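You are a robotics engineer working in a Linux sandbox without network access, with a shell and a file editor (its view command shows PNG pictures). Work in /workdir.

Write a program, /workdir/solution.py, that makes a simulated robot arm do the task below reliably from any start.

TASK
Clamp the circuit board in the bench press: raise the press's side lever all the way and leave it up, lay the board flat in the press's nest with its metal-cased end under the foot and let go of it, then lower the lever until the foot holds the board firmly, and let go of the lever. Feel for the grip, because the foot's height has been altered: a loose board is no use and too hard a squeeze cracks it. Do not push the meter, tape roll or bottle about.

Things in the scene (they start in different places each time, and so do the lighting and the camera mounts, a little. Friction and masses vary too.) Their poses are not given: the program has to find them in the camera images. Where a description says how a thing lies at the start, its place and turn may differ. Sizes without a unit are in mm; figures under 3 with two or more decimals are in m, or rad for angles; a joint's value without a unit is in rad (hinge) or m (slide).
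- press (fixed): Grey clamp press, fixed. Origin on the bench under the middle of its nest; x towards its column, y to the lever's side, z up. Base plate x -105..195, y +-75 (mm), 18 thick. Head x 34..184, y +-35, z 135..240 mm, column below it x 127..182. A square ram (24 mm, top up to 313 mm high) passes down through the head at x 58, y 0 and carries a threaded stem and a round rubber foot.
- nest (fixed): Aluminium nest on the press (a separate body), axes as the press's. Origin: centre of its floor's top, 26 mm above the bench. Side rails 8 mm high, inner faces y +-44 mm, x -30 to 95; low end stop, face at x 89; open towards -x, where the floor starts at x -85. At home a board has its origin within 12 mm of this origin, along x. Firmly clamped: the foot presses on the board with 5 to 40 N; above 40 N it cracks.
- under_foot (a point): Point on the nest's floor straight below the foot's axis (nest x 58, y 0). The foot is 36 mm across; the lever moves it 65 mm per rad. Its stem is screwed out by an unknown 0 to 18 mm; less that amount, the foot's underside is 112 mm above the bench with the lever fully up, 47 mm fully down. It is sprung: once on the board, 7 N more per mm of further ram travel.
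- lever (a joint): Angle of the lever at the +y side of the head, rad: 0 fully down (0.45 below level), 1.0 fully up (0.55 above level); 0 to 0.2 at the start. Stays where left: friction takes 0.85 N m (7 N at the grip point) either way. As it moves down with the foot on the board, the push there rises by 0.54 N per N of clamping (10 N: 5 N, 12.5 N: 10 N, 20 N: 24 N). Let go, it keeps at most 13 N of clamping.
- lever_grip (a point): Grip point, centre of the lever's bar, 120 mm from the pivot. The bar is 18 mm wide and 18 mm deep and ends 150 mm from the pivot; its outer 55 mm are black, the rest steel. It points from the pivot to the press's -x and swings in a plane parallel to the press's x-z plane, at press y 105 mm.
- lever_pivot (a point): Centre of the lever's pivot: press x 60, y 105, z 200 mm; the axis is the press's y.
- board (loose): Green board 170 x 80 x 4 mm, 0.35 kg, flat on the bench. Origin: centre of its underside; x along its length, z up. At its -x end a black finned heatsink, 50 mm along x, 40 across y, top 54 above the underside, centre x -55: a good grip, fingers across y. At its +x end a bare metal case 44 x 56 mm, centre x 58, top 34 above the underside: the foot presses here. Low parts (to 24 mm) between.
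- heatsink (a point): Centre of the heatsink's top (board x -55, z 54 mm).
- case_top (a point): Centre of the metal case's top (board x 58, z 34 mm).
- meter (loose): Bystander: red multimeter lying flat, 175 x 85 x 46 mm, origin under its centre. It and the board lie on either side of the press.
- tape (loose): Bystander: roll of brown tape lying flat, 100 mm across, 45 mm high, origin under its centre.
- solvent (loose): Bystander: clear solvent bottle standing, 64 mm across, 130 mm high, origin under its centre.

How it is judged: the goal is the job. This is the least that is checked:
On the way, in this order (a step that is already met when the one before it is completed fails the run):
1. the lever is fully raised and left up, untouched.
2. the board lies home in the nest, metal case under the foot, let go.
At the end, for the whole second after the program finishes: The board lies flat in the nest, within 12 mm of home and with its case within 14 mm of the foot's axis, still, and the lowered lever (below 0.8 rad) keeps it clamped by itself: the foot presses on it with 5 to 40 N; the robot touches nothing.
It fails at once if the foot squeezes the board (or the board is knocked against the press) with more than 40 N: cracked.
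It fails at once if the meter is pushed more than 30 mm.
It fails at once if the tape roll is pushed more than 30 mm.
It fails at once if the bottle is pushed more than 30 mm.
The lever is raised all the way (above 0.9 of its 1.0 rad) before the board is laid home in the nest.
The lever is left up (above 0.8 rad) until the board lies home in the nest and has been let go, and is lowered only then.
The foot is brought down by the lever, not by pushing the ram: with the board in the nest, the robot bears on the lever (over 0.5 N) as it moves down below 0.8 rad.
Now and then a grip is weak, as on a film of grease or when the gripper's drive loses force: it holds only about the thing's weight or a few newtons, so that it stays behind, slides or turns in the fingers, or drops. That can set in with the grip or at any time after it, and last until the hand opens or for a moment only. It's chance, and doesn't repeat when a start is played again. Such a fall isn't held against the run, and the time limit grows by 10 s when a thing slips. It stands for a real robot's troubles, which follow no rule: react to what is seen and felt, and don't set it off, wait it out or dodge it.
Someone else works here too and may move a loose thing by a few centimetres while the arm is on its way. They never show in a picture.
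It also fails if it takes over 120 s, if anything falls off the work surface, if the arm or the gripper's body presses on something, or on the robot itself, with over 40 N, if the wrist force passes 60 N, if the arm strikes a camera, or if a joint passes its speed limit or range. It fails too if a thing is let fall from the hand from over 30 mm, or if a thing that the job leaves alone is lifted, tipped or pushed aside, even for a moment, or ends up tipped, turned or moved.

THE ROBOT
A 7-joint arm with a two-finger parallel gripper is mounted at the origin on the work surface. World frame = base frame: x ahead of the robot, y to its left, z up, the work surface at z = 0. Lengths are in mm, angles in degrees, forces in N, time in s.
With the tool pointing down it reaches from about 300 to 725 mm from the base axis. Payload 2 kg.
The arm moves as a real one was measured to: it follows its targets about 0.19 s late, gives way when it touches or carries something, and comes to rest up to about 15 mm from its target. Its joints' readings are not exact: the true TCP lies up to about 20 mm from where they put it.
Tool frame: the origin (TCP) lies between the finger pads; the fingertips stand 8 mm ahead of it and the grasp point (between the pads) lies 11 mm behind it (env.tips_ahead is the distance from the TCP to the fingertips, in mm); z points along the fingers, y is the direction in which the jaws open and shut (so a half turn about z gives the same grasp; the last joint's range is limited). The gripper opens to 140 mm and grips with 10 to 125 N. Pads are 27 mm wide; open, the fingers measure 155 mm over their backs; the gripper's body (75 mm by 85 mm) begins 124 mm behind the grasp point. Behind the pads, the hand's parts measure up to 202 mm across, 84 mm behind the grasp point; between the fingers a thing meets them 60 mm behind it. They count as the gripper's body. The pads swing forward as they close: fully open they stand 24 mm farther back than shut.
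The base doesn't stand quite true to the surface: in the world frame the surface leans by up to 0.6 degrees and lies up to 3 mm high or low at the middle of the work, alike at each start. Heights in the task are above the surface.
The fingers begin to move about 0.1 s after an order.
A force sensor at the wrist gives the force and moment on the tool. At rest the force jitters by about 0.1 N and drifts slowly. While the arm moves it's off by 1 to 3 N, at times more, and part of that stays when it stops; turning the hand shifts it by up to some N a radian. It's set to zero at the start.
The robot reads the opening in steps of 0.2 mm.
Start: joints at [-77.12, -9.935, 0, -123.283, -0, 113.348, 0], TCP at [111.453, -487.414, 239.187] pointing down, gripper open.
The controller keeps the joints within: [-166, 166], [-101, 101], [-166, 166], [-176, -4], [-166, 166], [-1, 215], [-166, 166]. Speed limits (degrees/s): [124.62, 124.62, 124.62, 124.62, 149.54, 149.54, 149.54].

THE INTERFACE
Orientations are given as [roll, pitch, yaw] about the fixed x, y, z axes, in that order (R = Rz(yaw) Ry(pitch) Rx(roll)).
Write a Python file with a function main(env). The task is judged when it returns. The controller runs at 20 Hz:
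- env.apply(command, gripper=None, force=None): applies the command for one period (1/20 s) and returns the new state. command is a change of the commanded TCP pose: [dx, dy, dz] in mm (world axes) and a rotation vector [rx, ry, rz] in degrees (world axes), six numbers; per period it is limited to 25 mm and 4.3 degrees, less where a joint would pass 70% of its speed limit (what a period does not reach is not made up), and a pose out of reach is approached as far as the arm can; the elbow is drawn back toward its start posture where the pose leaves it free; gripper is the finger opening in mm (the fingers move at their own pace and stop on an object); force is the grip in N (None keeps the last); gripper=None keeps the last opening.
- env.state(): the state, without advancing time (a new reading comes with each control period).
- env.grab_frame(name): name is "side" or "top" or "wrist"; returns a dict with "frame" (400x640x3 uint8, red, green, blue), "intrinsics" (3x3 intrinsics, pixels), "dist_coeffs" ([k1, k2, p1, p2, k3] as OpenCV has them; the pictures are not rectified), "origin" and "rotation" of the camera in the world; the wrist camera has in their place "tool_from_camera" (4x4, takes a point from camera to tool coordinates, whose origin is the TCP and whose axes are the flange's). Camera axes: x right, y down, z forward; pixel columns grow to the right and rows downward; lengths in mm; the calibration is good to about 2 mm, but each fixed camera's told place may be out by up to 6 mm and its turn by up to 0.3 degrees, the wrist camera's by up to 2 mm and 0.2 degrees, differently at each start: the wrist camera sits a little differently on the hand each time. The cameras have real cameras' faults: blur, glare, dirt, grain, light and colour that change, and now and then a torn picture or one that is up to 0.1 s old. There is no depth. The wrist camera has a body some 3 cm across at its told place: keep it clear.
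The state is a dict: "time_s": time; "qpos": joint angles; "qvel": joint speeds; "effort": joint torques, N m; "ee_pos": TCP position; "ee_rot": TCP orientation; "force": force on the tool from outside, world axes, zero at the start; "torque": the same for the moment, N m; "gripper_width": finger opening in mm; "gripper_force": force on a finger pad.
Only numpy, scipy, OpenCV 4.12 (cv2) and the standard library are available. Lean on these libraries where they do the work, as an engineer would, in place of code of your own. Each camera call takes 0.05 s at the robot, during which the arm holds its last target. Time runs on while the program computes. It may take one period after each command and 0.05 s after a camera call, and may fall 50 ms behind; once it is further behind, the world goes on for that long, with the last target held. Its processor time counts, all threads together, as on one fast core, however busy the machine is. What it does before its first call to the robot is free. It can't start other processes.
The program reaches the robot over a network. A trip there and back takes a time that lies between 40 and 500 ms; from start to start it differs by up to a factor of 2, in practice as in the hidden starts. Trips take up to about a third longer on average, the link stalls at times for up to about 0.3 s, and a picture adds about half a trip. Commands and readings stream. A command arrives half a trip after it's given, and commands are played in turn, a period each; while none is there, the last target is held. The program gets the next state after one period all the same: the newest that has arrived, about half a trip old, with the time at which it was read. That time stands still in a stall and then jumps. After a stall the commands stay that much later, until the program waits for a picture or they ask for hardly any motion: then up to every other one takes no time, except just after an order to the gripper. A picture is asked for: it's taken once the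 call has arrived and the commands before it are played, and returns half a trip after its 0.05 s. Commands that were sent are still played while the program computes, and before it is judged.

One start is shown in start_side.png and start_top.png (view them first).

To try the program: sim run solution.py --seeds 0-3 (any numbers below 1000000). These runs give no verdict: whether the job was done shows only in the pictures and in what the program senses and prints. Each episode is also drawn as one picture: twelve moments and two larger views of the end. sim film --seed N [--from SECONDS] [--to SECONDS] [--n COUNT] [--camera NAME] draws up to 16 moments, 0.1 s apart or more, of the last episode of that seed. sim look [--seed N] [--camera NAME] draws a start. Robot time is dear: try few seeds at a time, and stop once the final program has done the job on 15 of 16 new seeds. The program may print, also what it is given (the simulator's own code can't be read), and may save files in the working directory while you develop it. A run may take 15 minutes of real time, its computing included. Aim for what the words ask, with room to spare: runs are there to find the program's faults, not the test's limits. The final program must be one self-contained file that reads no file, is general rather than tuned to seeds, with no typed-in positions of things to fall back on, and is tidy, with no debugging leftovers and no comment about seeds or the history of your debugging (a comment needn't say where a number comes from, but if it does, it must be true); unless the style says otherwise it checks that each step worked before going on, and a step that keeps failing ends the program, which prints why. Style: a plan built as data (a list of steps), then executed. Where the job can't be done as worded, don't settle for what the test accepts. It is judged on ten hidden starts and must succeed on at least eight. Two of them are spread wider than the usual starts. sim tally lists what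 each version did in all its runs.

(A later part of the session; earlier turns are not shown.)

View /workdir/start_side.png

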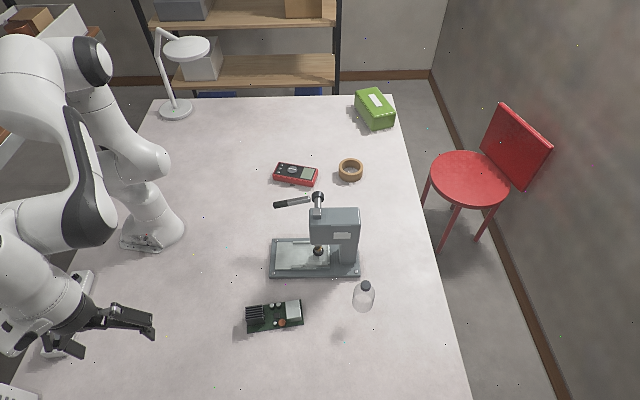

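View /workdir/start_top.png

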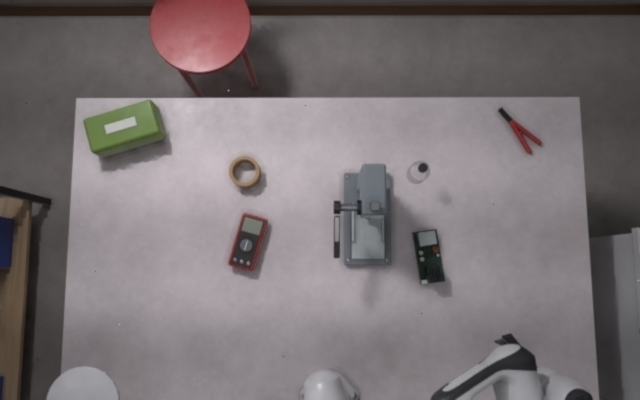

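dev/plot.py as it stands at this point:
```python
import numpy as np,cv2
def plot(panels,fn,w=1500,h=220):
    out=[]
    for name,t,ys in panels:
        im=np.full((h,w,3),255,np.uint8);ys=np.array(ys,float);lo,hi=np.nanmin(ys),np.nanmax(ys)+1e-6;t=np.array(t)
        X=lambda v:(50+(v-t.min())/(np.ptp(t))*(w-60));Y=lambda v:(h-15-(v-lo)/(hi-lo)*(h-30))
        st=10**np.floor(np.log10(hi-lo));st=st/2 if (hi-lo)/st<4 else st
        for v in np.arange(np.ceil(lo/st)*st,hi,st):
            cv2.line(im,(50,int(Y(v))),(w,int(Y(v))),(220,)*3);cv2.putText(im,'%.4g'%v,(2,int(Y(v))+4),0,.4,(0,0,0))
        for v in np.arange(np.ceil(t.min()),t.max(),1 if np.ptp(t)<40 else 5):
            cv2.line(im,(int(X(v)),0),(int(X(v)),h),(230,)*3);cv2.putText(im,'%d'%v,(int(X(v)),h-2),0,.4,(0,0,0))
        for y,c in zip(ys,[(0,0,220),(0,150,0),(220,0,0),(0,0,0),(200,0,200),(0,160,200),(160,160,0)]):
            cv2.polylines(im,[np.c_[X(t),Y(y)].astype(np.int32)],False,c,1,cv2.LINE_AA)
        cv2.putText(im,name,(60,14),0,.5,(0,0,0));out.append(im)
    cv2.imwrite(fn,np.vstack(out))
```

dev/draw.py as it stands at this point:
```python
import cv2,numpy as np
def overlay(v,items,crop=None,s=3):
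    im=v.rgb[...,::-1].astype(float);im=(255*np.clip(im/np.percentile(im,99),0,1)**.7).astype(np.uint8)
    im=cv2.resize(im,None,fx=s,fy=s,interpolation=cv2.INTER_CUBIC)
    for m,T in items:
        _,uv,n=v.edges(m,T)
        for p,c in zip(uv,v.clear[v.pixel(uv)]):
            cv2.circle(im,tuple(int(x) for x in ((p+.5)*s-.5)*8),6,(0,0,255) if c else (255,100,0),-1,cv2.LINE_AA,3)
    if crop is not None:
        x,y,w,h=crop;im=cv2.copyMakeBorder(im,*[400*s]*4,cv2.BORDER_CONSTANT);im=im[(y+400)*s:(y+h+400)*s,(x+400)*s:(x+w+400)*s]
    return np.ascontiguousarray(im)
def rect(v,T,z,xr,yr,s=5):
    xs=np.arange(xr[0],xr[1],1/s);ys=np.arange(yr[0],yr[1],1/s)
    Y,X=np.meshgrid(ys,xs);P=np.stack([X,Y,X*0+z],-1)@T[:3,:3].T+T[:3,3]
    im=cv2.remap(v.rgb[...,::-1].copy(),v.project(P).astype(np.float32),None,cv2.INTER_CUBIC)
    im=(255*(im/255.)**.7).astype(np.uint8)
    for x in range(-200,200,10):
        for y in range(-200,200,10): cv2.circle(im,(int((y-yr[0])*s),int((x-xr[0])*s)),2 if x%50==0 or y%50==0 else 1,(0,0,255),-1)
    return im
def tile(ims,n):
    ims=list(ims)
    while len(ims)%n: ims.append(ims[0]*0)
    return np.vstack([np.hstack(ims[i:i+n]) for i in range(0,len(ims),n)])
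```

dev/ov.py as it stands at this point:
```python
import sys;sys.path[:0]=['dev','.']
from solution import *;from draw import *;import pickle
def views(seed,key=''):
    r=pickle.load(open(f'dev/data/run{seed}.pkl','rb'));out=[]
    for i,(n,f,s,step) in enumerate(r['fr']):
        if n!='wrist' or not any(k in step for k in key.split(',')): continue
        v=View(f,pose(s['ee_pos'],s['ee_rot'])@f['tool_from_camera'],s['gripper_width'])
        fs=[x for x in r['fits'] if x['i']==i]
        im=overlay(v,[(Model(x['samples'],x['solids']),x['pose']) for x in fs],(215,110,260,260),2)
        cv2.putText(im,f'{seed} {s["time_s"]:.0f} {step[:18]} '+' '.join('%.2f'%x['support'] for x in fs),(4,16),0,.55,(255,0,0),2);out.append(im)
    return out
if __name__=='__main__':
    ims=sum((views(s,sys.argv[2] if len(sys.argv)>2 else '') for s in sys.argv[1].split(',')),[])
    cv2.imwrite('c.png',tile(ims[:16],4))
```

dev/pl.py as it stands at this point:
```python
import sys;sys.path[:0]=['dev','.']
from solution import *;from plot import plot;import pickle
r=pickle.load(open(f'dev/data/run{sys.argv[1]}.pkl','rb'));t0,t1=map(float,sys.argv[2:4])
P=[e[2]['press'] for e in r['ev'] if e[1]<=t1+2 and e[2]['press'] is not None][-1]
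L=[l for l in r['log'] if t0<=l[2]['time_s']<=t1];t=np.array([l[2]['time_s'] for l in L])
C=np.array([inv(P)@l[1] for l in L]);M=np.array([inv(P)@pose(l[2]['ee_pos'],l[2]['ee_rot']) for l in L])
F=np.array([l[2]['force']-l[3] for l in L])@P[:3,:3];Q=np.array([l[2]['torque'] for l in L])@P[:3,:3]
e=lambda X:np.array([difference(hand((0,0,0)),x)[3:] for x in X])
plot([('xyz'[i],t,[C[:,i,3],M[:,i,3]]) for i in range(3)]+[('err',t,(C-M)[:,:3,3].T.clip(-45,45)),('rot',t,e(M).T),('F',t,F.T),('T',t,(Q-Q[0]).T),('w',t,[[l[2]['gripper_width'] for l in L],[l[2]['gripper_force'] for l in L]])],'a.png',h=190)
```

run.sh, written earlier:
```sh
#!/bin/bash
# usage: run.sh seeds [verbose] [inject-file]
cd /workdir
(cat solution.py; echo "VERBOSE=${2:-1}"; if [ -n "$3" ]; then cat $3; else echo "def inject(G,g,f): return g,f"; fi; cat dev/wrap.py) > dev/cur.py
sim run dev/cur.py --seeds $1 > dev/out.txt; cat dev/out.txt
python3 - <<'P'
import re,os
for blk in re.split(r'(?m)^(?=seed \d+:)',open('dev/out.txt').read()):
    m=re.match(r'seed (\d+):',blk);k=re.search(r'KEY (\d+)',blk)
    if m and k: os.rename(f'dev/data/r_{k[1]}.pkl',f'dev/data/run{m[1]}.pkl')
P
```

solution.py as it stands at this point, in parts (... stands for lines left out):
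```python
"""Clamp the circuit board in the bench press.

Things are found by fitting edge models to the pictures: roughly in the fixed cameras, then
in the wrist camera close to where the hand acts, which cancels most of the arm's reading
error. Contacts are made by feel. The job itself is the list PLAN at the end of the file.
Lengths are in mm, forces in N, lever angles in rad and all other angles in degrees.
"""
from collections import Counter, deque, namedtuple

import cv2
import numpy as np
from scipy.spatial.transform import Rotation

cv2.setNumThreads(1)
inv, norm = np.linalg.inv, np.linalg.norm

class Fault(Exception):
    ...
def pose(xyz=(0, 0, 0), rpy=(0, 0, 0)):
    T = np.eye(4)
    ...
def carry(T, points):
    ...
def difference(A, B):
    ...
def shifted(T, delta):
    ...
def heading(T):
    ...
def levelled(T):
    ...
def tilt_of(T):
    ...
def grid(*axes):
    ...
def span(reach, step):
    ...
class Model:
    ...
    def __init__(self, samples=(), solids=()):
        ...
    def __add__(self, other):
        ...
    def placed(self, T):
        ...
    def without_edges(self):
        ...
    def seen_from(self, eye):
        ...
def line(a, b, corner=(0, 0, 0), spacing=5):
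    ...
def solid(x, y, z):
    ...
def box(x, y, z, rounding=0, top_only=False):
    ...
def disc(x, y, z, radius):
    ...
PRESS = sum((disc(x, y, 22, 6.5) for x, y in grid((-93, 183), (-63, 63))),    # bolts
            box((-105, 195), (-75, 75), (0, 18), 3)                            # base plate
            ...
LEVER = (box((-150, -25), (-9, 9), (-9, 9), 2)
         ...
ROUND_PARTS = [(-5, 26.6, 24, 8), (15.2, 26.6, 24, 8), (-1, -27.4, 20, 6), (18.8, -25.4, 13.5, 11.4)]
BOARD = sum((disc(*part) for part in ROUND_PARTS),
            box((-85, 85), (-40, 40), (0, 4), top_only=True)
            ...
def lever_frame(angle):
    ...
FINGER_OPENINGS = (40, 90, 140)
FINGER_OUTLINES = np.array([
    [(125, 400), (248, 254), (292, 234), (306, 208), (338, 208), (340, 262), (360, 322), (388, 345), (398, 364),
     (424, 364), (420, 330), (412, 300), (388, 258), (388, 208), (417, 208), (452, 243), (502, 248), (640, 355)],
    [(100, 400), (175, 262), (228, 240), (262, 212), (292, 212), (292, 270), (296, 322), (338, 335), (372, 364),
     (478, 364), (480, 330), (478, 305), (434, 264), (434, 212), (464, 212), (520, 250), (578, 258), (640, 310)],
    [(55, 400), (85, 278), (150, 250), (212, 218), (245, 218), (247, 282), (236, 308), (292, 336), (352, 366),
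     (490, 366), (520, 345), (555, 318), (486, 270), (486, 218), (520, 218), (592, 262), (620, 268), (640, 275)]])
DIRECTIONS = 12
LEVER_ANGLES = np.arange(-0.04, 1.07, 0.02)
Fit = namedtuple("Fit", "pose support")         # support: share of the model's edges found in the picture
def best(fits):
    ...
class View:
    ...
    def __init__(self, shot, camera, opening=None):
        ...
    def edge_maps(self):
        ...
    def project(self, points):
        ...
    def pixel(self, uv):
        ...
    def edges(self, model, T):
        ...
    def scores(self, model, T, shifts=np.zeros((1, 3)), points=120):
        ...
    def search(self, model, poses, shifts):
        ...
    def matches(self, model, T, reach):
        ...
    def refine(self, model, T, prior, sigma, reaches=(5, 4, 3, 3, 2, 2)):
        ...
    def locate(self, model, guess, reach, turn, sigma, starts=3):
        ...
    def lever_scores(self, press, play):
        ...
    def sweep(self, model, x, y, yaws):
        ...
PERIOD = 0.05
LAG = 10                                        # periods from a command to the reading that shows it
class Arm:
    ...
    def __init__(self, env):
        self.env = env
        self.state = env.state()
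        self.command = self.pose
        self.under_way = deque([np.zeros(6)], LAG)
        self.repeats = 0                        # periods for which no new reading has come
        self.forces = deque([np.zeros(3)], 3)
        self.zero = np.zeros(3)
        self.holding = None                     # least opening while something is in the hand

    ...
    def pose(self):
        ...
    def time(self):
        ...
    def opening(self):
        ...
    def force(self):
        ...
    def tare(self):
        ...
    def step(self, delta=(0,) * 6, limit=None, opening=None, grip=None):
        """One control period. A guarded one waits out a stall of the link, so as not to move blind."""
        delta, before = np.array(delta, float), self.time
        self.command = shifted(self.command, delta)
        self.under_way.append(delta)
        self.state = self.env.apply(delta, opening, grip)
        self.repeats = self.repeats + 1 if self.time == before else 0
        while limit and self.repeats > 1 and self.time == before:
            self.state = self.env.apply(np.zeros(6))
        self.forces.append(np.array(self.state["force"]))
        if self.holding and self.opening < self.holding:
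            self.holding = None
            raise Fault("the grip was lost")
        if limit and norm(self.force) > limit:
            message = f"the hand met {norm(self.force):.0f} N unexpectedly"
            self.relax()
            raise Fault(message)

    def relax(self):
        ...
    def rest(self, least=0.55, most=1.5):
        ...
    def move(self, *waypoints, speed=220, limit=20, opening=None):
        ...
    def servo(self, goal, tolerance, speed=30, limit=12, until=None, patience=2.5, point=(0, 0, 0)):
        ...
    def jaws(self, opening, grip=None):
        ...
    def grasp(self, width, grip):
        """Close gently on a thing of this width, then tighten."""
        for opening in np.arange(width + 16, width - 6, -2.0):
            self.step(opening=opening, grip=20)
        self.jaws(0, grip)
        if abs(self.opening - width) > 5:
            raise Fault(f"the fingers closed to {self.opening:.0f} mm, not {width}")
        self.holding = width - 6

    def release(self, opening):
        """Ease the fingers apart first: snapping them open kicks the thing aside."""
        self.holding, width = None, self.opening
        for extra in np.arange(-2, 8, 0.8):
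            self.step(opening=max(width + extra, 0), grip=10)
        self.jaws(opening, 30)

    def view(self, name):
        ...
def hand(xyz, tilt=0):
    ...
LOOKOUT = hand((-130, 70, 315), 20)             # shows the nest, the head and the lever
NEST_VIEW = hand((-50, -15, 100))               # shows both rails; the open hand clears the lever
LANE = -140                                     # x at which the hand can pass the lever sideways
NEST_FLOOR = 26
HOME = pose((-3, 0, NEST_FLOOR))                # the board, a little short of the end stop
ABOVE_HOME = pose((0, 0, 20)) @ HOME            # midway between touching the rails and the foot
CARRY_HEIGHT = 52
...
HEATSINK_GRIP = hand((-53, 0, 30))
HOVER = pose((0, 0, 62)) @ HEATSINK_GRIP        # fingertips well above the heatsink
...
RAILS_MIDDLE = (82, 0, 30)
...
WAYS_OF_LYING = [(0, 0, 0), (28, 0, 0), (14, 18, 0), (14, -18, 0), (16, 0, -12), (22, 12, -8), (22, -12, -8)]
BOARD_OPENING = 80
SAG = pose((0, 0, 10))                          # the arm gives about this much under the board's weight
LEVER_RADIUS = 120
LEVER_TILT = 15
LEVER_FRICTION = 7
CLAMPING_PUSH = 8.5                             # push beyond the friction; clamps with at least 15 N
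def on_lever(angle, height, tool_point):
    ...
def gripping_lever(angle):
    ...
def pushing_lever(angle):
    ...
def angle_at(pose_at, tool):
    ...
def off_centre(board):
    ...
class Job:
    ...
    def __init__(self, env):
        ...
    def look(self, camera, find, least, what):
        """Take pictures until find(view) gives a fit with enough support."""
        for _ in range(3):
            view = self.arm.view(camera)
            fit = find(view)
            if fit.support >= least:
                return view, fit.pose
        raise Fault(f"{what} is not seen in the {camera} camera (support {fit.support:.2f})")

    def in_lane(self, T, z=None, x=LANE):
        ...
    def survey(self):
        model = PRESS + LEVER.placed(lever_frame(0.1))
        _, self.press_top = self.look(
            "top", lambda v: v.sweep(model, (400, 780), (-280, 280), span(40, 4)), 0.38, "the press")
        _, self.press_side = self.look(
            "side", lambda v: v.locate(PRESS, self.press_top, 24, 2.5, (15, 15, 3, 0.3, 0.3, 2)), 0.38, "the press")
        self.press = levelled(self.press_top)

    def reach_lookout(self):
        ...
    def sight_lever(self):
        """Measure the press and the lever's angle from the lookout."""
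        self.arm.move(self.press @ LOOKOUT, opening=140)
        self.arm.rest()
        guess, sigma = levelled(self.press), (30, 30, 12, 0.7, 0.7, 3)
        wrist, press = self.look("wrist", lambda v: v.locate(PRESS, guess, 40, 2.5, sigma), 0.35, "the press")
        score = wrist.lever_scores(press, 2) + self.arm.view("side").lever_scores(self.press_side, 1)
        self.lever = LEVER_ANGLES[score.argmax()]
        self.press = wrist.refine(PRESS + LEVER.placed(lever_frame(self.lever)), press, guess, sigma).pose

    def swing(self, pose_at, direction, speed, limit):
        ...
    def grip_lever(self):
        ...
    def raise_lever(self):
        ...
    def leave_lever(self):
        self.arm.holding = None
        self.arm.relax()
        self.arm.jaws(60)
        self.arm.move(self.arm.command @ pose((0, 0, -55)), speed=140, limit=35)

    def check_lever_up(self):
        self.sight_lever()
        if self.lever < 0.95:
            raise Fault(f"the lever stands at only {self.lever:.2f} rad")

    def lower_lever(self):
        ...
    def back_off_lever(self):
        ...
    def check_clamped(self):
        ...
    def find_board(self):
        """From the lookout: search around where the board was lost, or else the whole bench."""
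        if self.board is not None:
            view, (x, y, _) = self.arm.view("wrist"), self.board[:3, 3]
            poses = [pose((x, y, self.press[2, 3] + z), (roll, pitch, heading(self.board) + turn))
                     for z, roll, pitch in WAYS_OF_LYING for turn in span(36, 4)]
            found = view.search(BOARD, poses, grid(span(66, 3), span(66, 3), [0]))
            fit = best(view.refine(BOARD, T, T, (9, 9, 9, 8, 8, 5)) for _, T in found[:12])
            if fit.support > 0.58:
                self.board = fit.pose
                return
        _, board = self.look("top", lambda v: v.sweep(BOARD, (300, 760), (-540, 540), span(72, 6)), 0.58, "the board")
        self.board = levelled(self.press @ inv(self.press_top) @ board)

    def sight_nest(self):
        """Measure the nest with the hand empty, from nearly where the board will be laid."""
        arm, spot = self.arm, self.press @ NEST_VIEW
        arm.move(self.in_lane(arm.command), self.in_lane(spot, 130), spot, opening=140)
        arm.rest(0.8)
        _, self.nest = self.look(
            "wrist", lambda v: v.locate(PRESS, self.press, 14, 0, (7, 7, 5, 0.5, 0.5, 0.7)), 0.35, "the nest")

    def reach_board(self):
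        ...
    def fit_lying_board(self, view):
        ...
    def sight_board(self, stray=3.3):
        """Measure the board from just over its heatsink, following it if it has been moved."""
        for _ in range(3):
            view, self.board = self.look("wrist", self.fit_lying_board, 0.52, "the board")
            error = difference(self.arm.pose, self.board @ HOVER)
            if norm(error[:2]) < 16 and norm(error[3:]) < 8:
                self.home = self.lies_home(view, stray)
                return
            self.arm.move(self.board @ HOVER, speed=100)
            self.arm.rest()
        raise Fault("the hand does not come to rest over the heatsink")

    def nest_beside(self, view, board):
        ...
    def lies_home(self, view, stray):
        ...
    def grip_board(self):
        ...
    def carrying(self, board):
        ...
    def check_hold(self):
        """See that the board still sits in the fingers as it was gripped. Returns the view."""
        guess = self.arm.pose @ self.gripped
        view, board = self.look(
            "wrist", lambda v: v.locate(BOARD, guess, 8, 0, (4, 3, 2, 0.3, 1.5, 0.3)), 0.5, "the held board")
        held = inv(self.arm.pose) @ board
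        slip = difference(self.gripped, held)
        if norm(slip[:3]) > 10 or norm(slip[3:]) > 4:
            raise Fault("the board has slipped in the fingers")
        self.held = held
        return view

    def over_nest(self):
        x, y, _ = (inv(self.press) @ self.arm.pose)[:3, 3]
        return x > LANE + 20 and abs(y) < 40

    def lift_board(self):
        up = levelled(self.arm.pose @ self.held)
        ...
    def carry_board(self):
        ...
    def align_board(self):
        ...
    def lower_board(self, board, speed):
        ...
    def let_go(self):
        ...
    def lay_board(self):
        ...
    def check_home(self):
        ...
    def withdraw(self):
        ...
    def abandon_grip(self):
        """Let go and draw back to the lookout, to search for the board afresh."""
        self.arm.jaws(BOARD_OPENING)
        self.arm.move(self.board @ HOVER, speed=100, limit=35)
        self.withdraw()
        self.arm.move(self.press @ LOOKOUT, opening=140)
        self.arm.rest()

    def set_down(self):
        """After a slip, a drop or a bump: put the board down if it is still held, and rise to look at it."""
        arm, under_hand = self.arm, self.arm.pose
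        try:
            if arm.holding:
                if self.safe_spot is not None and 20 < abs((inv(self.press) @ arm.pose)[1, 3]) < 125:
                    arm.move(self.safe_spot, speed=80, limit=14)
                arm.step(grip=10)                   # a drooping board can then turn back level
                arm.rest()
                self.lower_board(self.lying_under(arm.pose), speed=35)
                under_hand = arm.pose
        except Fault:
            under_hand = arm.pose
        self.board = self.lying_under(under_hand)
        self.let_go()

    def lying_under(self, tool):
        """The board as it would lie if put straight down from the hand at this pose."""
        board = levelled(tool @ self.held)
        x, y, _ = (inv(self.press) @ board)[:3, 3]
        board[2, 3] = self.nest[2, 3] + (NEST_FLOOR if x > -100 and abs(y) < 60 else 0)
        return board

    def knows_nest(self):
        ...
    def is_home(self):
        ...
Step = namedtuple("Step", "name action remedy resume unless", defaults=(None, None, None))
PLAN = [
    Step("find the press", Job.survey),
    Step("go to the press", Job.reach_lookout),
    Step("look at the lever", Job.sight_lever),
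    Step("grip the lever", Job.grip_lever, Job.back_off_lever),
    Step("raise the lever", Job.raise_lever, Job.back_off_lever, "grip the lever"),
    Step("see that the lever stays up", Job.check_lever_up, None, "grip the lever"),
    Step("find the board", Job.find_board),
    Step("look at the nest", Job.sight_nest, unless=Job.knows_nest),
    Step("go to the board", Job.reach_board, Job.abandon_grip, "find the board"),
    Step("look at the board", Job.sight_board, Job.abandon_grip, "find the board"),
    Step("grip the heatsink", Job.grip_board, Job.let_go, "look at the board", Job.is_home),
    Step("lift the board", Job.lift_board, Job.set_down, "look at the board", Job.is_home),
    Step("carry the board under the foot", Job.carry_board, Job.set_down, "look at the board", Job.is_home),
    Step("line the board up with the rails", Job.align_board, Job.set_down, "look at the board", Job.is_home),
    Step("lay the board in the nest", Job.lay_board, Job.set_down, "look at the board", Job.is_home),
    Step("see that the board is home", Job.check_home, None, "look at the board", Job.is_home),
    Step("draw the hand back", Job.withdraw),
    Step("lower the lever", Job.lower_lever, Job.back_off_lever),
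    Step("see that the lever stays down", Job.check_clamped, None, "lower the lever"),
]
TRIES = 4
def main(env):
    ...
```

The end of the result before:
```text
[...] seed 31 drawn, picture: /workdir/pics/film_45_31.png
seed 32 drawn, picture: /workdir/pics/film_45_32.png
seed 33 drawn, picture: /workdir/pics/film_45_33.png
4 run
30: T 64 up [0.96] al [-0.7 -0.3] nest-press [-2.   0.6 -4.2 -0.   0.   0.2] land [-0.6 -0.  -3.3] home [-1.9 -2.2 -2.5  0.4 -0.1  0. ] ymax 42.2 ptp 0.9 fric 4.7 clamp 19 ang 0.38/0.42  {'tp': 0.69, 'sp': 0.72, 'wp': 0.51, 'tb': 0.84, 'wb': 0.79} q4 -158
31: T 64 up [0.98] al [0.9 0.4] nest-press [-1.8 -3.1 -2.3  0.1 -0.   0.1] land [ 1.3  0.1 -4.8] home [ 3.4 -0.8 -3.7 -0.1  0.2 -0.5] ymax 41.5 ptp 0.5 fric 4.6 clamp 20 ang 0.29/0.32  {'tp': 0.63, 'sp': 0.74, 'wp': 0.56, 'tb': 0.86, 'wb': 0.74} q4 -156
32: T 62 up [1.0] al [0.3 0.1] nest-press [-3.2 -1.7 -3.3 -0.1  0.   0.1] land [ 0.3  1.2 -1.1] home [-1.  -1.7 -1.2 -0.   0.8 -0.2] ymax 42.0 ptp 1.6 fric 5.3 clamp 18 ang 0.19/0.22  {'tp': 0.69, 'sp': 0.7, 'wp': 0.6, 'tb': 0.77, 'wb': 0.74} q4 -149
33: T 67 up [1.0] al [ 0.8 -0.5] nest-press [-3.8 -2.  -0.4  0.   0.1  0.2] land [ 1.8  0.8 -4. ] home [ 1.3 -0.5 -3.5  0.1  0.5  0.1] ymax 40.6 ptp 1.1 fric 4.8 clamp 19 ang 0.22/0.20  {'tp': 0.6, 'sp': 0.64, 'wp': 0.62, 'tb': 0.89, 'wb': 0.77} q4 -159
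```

```bash
cd /workdir; python3 - <<'E'
import sys;sys.path[:0]=['dev','.']
from solution import *;from plot import plot;from draw import *;import pickle
np.set_printoptions(precision=2,suppress=True,linewidth=200)
pan=[];ims=[]
for seed in (30,31,32,33,8,9,24):
    r=pickle.load(open(f'dev/data/run{seed}.pkl','rb'));e=[e for e in r['ev'] if e[0].startswith('raise')][0];P=e[2]['press']
    L=[l for l in r['log'] if l[0].startswith('raise') and l[2]['gripper_width']<25]
    a=np.array([angle_at(gripping_lever,inv(P)@pose(l[2]['ee_pos'],l[2]['ee_rot'])) for l in L]);F=[-(l[2]['force']-l[3])@(P@lever_frame(x))[:3,2] for l,x in zip(L,a)]
    pan.append((str(seed),np.arange(len(a))/20,[a*20,F]))
    e=[e for e in r['ev'] if 'stays up' in e[0]][0][2]
    fr=[x for x in r['fr'] if 'stays up' in x[3]];f,s=fr[0][1:3]
    w=View(f,pose(s['ee_pos'],s['ee_rot'])@f['tool_from_camera'],140);f=fr[-1][1];sd=View(f,pose(f['origin'],f['rotation']))
    print(seed,w.lever_scores(e['press'],2)[-10:],sd.lever_scores(e['press_side'],1)[-10:],'held',[x[2]['held'][:3,3] for x in r['ev'] if 'line' in x[0]][0])
print(LEVER_ANGLES[-10:])
plot(pan,'a.png',w=1000,h=170)
E
```

View /workdir/a.png

```text
30 [0.25 0.33 0.36 0.42 0.43 0.44 0.35 0.28 0.23 0.18] [0.23 0.24 0.25 0.24 0.24 0.25 0.29 0.29 0.3  0.26] held [49.82 -0.61 31.21]
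31 [0.33 0.35 0.33 0.38 0.42 0.47 0.46 0.35 0.27 0.18] [0.24 0.26 0.35 0.41 0.42 0.45 0.45 0.43 0.42 0.39] held [53.33 -1.61 31.29]
32 [0.18 0.2  0.26 0.3  0.35 0.4  0.43 0.42 0.36 0.29] [0.35 0.38 0.42 0.47 0.47 0.5  0.51 0.52 0.52 0.5 ] held [50.75 -0.24 29.09]
33 [0.28 0.33 0.38 0.4  0.44 0.47 0.51 0.47 0.43 0.36] [0.31 0.33 0.36 0.4  0.42 0.42 0.43 0.43 0.43 0.44] held [49.72 -0.36 31.  ]
8 [0.27 0.37 0.37 0.42 0.44 0.45 0.48 0.38 0.33 0.23] [0.33 0.36 0.43 0.47 0.49 0.52 0.52 0.51 0.51 0.4 ] held [50.84 -0.57 31.18]
9 [0.18 0.18 0.21 0.32 0.38 0.43 0.47 0.44 0.35 0.26] [0.36 0.4  0.41 0.42 0.44 0.45 0.44 0.43 0.41 0.37] held [51.51 -1.91 31.6 ]
24 [0.28 0.3  0.31 0.32 0.39 0.39 0.43 0.42 0.32 0.22] [0.33 0.37 0.41 0.45 0.5  0.52 0.51 0.49 0.5  0.47] held [51.72 -0.78 31.6 ]
[0.88 0.9  0.92 0.94 0.96 0.98 1.   1.02 1.04 1.06]
```

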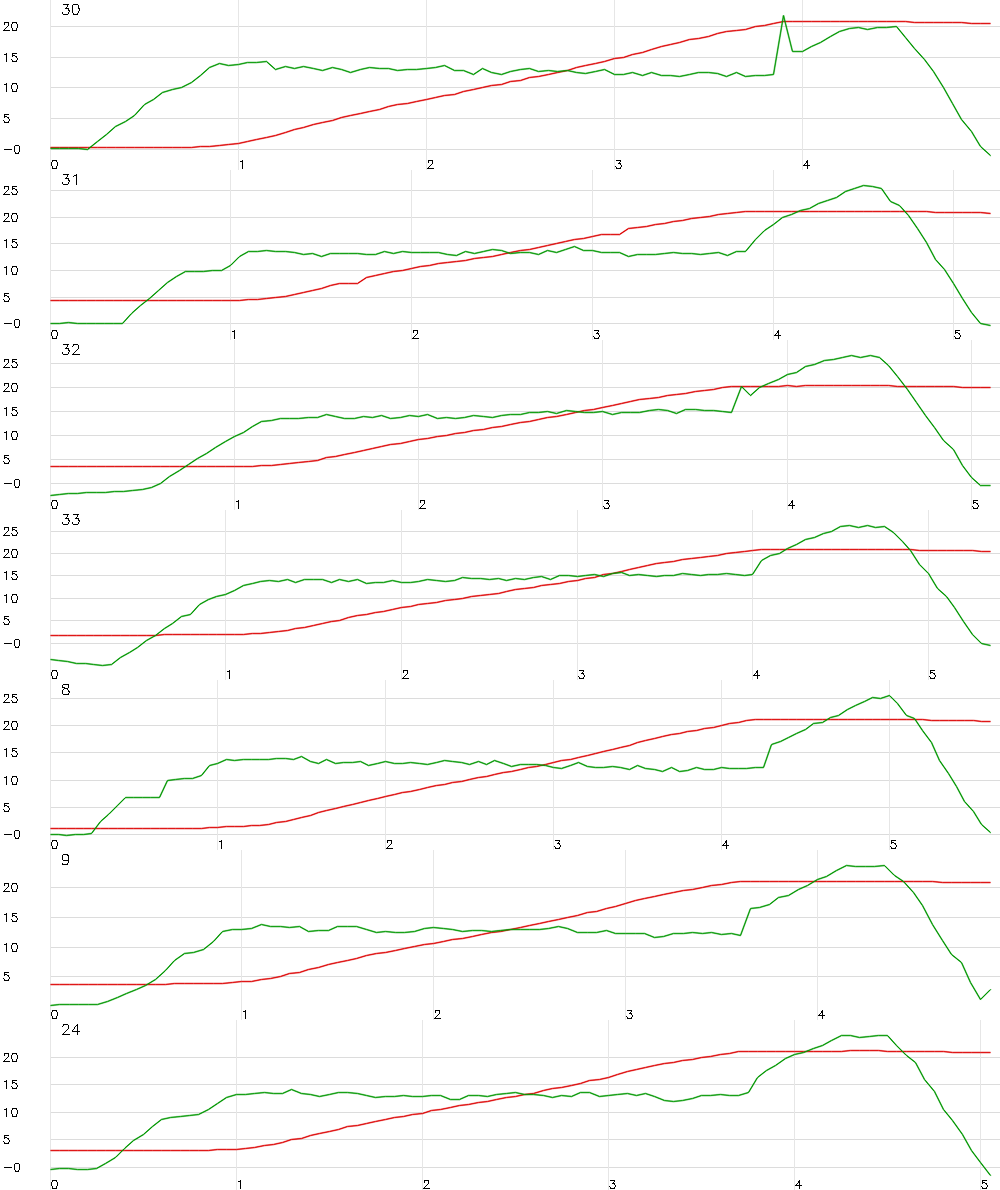

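```bash
cd /workdir; sed -i 's/if self.lever < 0.95:/if self.lever < 0.93:/' solution.py
cat > dev/mkinj.sh <<'E'
#!/bin/bash
# mkinj step cond opening ticks
cat > /workdir/dev/inj.py <<P
_I={'n':None}
def inject(G,g,f):
    j=G['job']
    if _I['n'] is None and '$1' in G['step']:
        x,y,z=(inv(j.press)@j.arm.command)[:3,3]
        if $2: _I['n']=0;print('   INJECT %.1f'%j.arm.time,round(x),round(y),round(z))
    if _I['n'] is not None and _I['n']<=$4:
        _I['n']+=1
        if g is not None and g>20: _I['n']=9999;return g,f
        return ($3,10) if _I['n']<=$4 else (0,70)
    return g,f
P
E
chmod +x dev/mkinj.sh
dev/mkinj.sh carry 'abs(y)<70' 50 8; dev/run.sh 40 1 dev/inj.py | sed -n '1,2p;/lift the board/,$p'
dev/mkinj.sh carry 'abs(y)<110' 39.5 3; dev/run.sh 41 1 dev/inj.py | sed -n '1,2p;/lift the board/,$p'
```

```text
seed 40: ran (85.38 s, 5.39 s of it while the program computed)
  peaks (forces smoothed over 0.04 s; joint_speed as a share of its limit): {'wrist_N': 24.52, 'joint_speed': 0.43}
    33.6 lift the board 
           wrist board 0.85 [-1.6 -0.2  0.9 -0.  -0.2  0. ]
       INJECT 37.2 -164 69 90
    38.1 carry the board under the foot 
    38 s: could not carry the board under the foot: the grip was lost.
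    40.7 remedy 
           wrist board 0.24 [ 7.6 53.5  3.4 -5.5  0.7  2.1]
           final board 0.21 [10.5 55.5  0.9  0.   0.   0.8]
           wrist board 0.18 [ 8.1 53.3  0.  -0.6  0.3  7.2]
           final board 0.17 [ 8.5 53.5 -0.2 -0.   0.   7.2]
           wrist board 0.20 [-25.9  52.2  -5.4  -1.3   0.3  12.9]
           final board 0.17 [-28.   51.9  -1.1  -0.    0.   13.7]
    42.4 look at the board 
    42 s: could not look at the board: the board is not seen in the wrist camera (support 0.17).
    45.8 remedy 
    46.3 find the board 
    49.5 go to the board 
           wrist board 0.94 [-1.   4.4 -3.9  1.6 -0.8  0.2]
           final board 0.91 [-1.7  4.3 -3.7  1.8  1.1  0.4]
    50.0 look at the board 
    53.9 grip the heatsink 
           wrist board 0.81 [-0.6 -1.2  0.6 -0.   0.1 -0. ]
    56.1 lift the board 
    62.1 carry the board under the foot 
           wrist board 0.75 [-0.9 -0.7  0.6  0.   0.1 -0. ]
           final press 1.00 [ 0.3  0.7  0.3  0.   0.  -0. ]
    62.6 line the board up with the rails 
    68.0 lay the board in the nest 
           wrist board 0.84 [ 2.2 -2.  -0.6  0.6  0.3  0.6]
           final board 0.84 [ 2.  -2.1 -0.3  0.1  0.9  0.6]
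           final press 1.00 [ 0.4  0.   0.4 -0.   0.  -0. ]
    68.5 see that the board is home 
    70.2 draw the hand back 
    81.2 lower the lever lever 0.26
           wrist press 0.64 [-1.2  0.9  1.4 -0.2 -0.2 -0. ]
    83.8 see that the lever stays down lever 0.26
    The board is clamped, after 84 s.
    KEY 370239
seed 40 drawn, picture: /workdir/pics/film_46_40.png
1 run
seed 41: ran (65.68 s, 3.52 s of it while the program computed)
  peaks (forces smoothed over 0.04 s; joint_speed as a share of its limit): {'wrist_N': 23.62, 'joint_speed': 0.44}; upsets: ['board was moved 15 mm at 22.7 s']
    35.9 lift the board 
           wrist board 0.88 [ 0.8  0.4  0.6 -0.   0.2 -0. ]
       INJECT 39.6 -190 -106 88
    44.4 carry the board under the foot 
           wrist board 0.55 [-3.6 -0.8 -0.8  0.  -0.1 -0.1]
           final press 1.00 [0. 0. 0. 0. 0. 0.]
    44.8 line the board up with the rails 
    49.1 lay the board in the nest 
           wrist board 0.88 [ 1.8 -0.9 -2.2 -0.7 -1.4 -0.6]
           final board 0.87 [ 1.3 -0.8 -1.9 -0.   0.5 -0.1]
           final press 1.00 [ 0.3  0.4  0.1 -0.   0.  -0. ]
    49.5 see that the board is home 
    51.2 draw the hand back 
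    61.4 lower the lever lever 0.33
           wrist press 0.60 [-0.9  1.   1.  -0.1 -0.1 -0.5]
    64.2 see that the lever stays down lever 0.38
    The board is clamped, after 64 s.
    KEY 353051
seed 41 drawn, picture: /workdir/pics/film_47_41.png
1 run
```

```bash
cd /workdir; python3 - <<'E'
import sys;sys.path.insert(0,'dev')
from ov import *
r=pickle.load(open('dev/data/run40.pkl','rb'))
fr=[f['frame'][...,::-1] for n,f,s,st in r['fr'] if 41<s['time_s']<51 and n=='wrist']
b=views(41,'carry,line,home')
cv2.imwrite('c.png',np.vstack([np.hstack([fr[0],fr[-2],fr[-1]]),cv2.copyMakeBorder(np.hstack(b),0,0,0,1920-520*len(b),0)]))
E
python3 dev/pl.py 41 38 50
```

View /workdir/c.png

View /workdir/a.png

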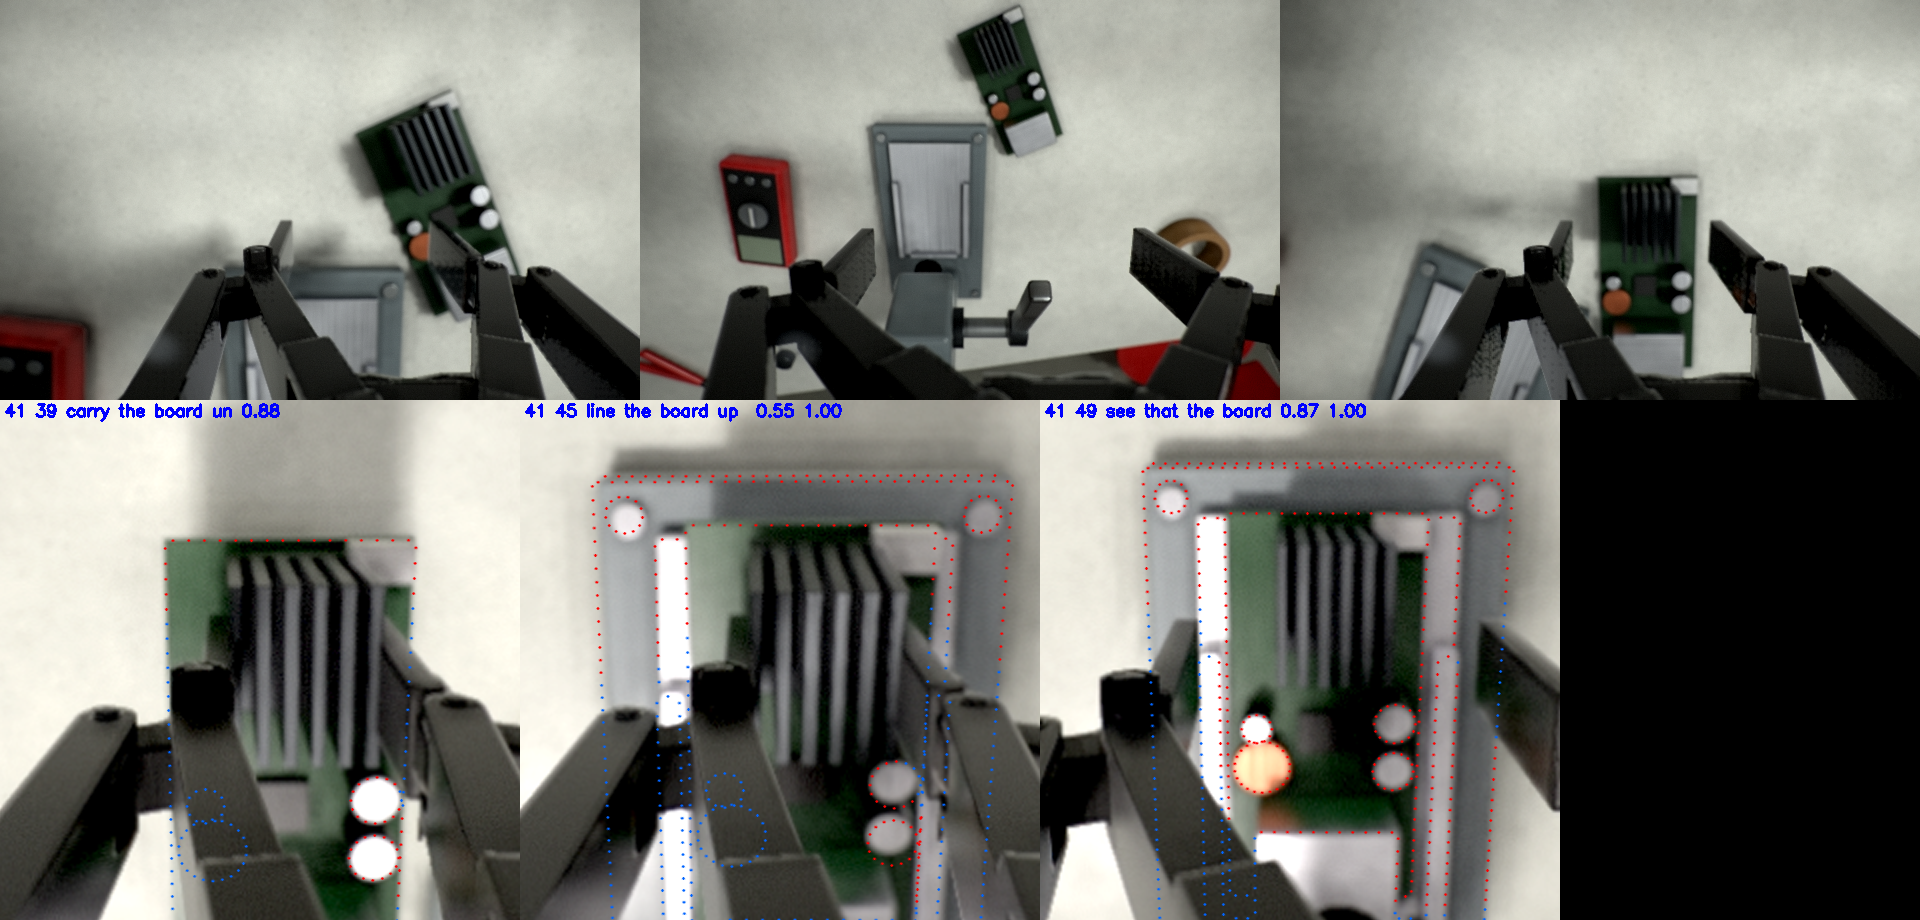

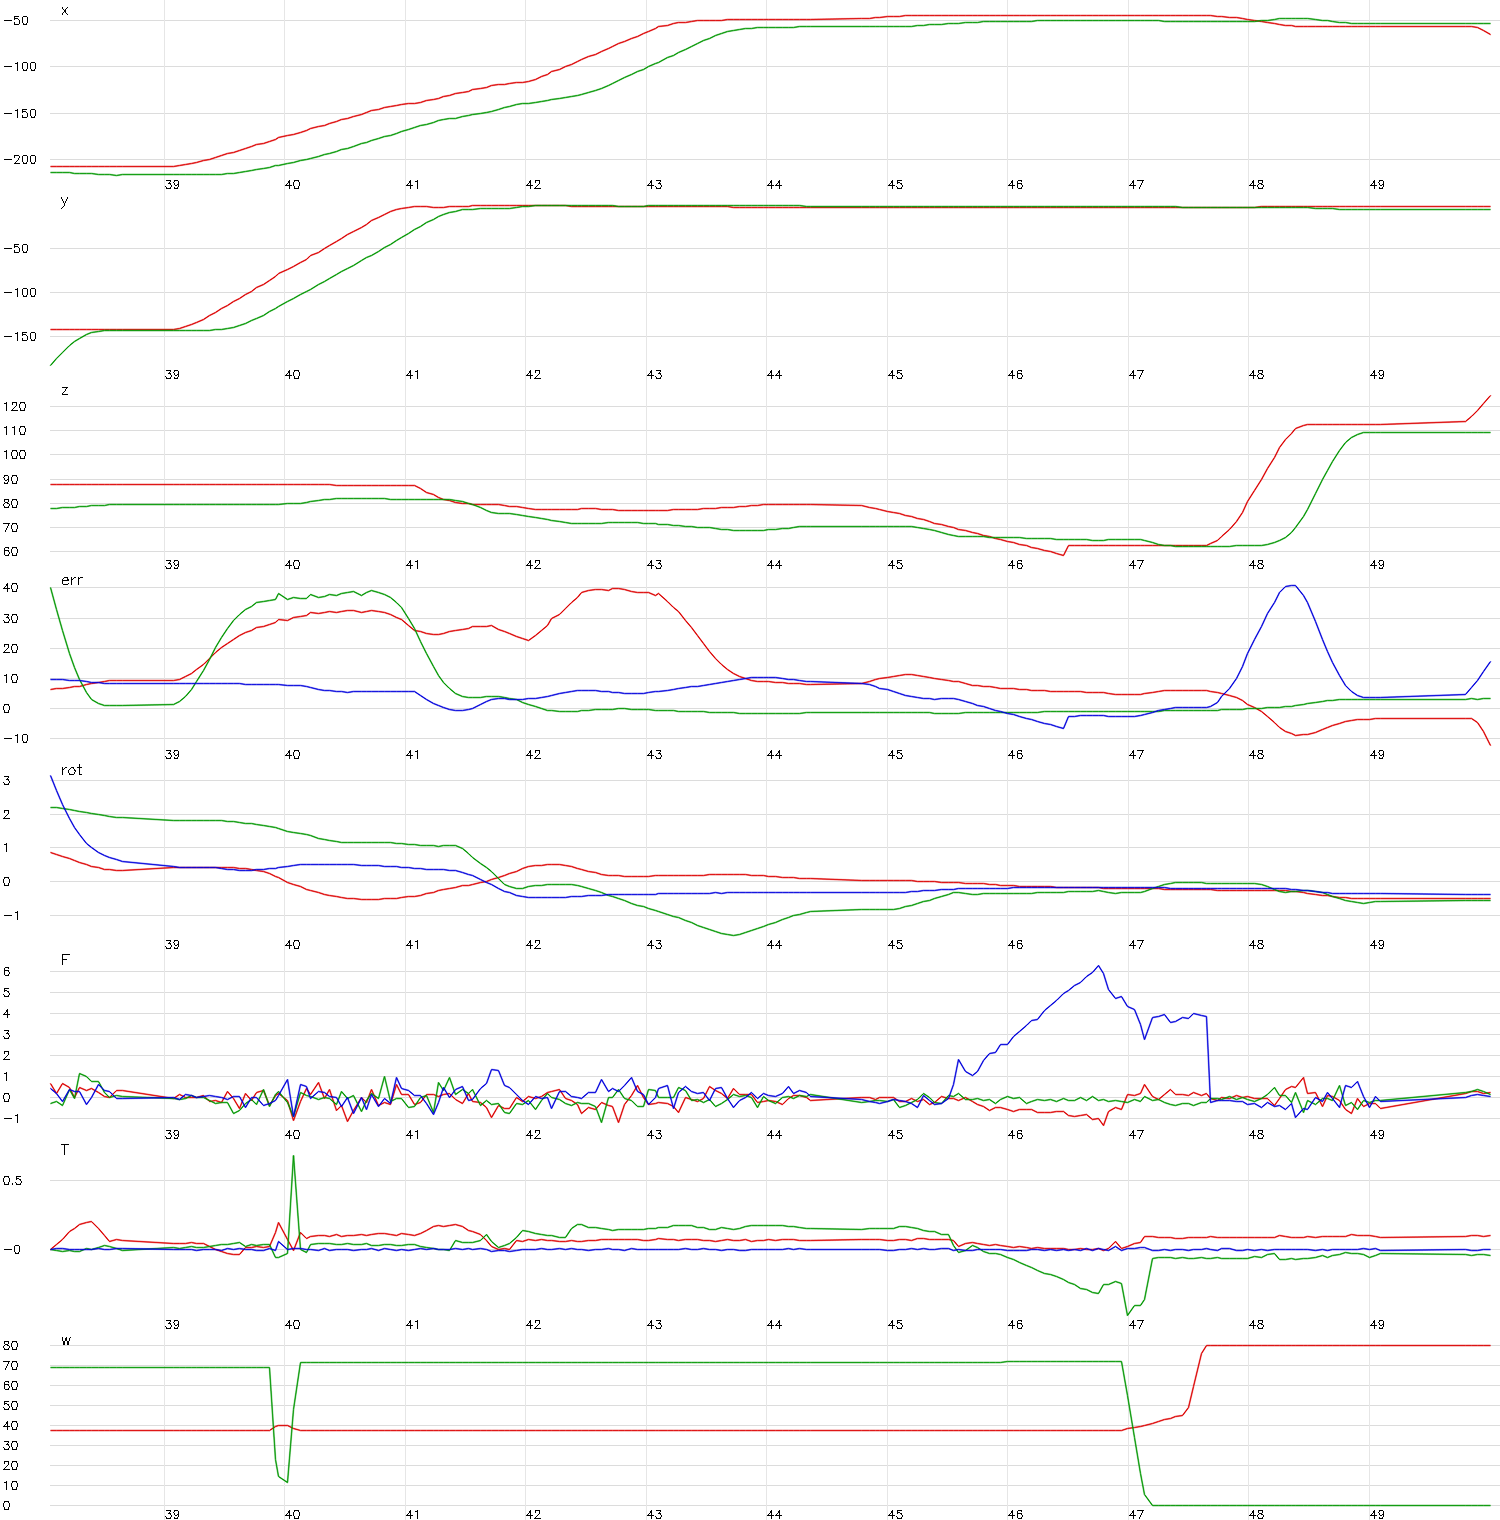

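```bash
cd /workdir; python3 - <<'E'
exec(open('dev/ed.py').read())
between('        """See that the board still sits','    def over_nest','''        """See that the board has neither slid nor drooped in the fingers. Returns the view."""
        guess, sigma = self.arm.pose @ self.gripped, (4, 3, 2, 0.3, 1.5, 0.3)
        view, fit = self.look("wrist", lambda v: v.locate(BOARD, guess, 8, 0, sigma), 0.5, "the held board")
        drooped = best(view.locate(BOARD, guess @ HEATSINK_GRIP @ pose(rpy=(0, -a, 0)) @ inv(HEATSINK_GRIP), 8, 0, sigma)
                       for a in (7, 12))
        held = inv(self.arm.pose) @ fit.pose
        slip = difference(self.gripped, held)
        if norm(slip[:3]) > 10 or norm(slip[3:]) > 4 or drooped.support > fit.support + 0.08:
            raise Fault("the board has slipped in the fingers")
        self.held = held
        return view

''')
rep("return view, fit.pose","return view, fit")
rep('''        _, self.press_top = self.look(
            "top", lambda v: v.sweep(model, (400, 780), (-280, 280), span(40, 4)), 0.38, "the press")
        _, self.press_side = self.look(
            "side", lambda v: v.locate(PRESS, self.press_top, 24, 2.5, (15, 15, 3, 0.3, 0.3, 2)), 0.38, "the press")
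        self.press = levelled(self.press_top)
''','''        _, top = self.look("top", lambda v: v.sweep(model, (400, 780), (-280, 280), span(40, 4)), 0.38, "the press")
        _, side = self.look(
            "side", lambda v: v.locate(PRESS, top.pose, 24, 2.5, (15, 15, 3, 0.3, 0.3, 2)), 0.38, "the press")
        self.press_top, self.press_side, self.press = top.pose, side.pose, levelled(top.pose)
''')
rep("wrist, press = self.look(","wrist, fit = self.look(")
rep("wrist.lever_scores(press, 2)","wrist.lever_scores(fit.pose, 2)")
rep("lever_frame(self.lever)), press, guess","lever_frame(self.lever)), fit.pose, guess")
rep('_, board = self.look("top"','_, fit = self.look("top"')
rep("inv(self.press_top) @ board)","inv(self.press_top) @ fit.pose)")
rep("_, self.nest = self.look(","_, fit = self.look(")
rep('''0.35, "the nest")
''','''0.35, "the nest")
        self.nest = fit.pose
''')
rep('''view, self.board = self.look("wrist", self.fit_lying_board, 0.52, "the board")
''','''view, fit = self.look("wrist", self.fit_lying_board, 0.52, "the board")
            self.board = fit.pose
''')
rep('''        if self.holding and self.opening < self.holding:
            self.holding = None
            raise Fault("the grip was lost")
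''','''        if self.holding and self.opening < self.holding:
            self.holding = self.least_grip = None
            raise Fault("the grip was lost")
        if self.least_grip and self.state["gripper_force"] < self.least_grip:
            self.least_grip = None
            raise Fault("the grip has gone weak")
''')
rep('''        self.holding = None                     # least opening while something is in the hand
''','''        self.holding = self.least_grip = None   # least opening and pad force while something is held
''')
rep('''        self.holding = None
        self.step(opening=opening, grip=grip)''','''        self.holding = self.least_grip = None
        self.step(opening=opening, grip=grip)''')
rep("        self.holding = width - 6\n","        self.holding, self.least_grip = width - 6, grip / 4\n")
rep("self.holding, width = None, self.opening","self.holding, self.least_grip, width = None, None, self.opening")
rep("        self.arm.holding = None\n        self.arm.relax()","        self.arm.holding = self.arm.least_grip = None\n        self.arm.relax()")
between("    def set_down(","    def lying_under",'''    def set_down(self):
        """After a slip, a drop or a bump: put the board down if it is still held, and rise to look at it."""
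        arm = self.arm
        arm.least_grip = None
        with suppress(Fault):                       # if it drops on the way, it is down all the same
            if arm.holding:
                if self.safe_spot is not None and 20 < abs((inv(self.press) @ arm.pose)[1, 3]) < 125:
                    arm.move(self.safe_spot, speed=80, limit=14)
                arm.step(grip=10)                   # a drooping board can then turn back level
                arm.rest()
                self.lower_board(self.lying_under(arm.pose), speed=30)
        self.board = self.lying_under(arm.pose)
        self.let_go()

''')
rep("from collections import Counter, deque, namedtuple\n","from collections import Counter, deque, namedtuple\nfrom contextlib import suppress\n")
save()
E
python3 - <<'E'
import sys;sys.path[:0]=['dev','.']
from solution import *;import pickle
for seed in (30,31,32,33,8,9,24,40,41):
    r=pickle.load(open(f'dev/data/run{seed}.pkl','rb'));o=''
    for x in r['fits']:
        nm,f,s,st=r['fr'][x['i']]
        if x['kind']=='board' and st[:4] in('lift','carr','line'):
            v=View(f,x['camera'],s['gripper_width']);g=x['args'][0];sg=(4, 3, 2, 0.3, 1.5, 0.3)
            o+=' '.join('%.2f'%v.locate(BOARD,g@HEATSINK_GRIP@pose(rpy=(0,-a,0))@inv(HEATSINK_GRIP),8,0,sg).support for a in (0,7,12))+' | '
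    print(seed,o,'min pad force',min(l[2]['gripper_force'] for l in r['log'] if l[0].startswith('raise') and l[2]['gripper_width']<18.5))
print((HEATSINK_GRIP@pose(rpy=(0,-7,0))@inv(HEATSINK_GRIP))@[85,0,0,1])
E
```

```text
30 0.87 0.42 0.19 | 0.84 0.42 0.35 | 0.81 0.36 0.23 |  min pad force 24.28863286972046
31 0.81 0.38 0.34 | 0.74 0.38 0.39 | 0.80 0.44 0.18 |  min pad force 24.27949994802475
32 0.82 0.48 0.35 | 0.80 0.37 0.31 | 0.79 0.32 0.24 |  min pad force 24.274556636810303
33 0.84 0.37 0.40 | 0.81 0.37 0.34 | 0.77 0.36 0.38 |  min pad force 24.27766352891922
8 0.71 0.43 0.36 | 0.72 0.36 0.37 | 0.85 0.48 0.25 | 0.71 0.44 0.46 | 0.87 0.49 0.46 |  min pad force 24.276464581489563
9 0.83 0.42 0.42 | 0.82 0.41 0.21 | 0.66 0.37 0.24 |  min pad force 9.620516896247864
24 0.93 0.38 0.37 | 0.91 0.44 0.37 | 0.90 0.34 0.29 |  min pad force 24.282031059265137
40 0.88 0.41 0.39 | 0.85 0.37 0.34 | 0.81 0.34 0.22 | 0.75 0.32 0.31 |  min pad force 24.28097426891327
41 0.91 0.39 0.39 | 0.88 0.38 0.37 | 0.55 0.79 0.45 |  min pad force 12.382936858339235
[ 8.03152886e+01 -2.03222224e-15 -1.65943539e+01  1.00000000e+00]
```

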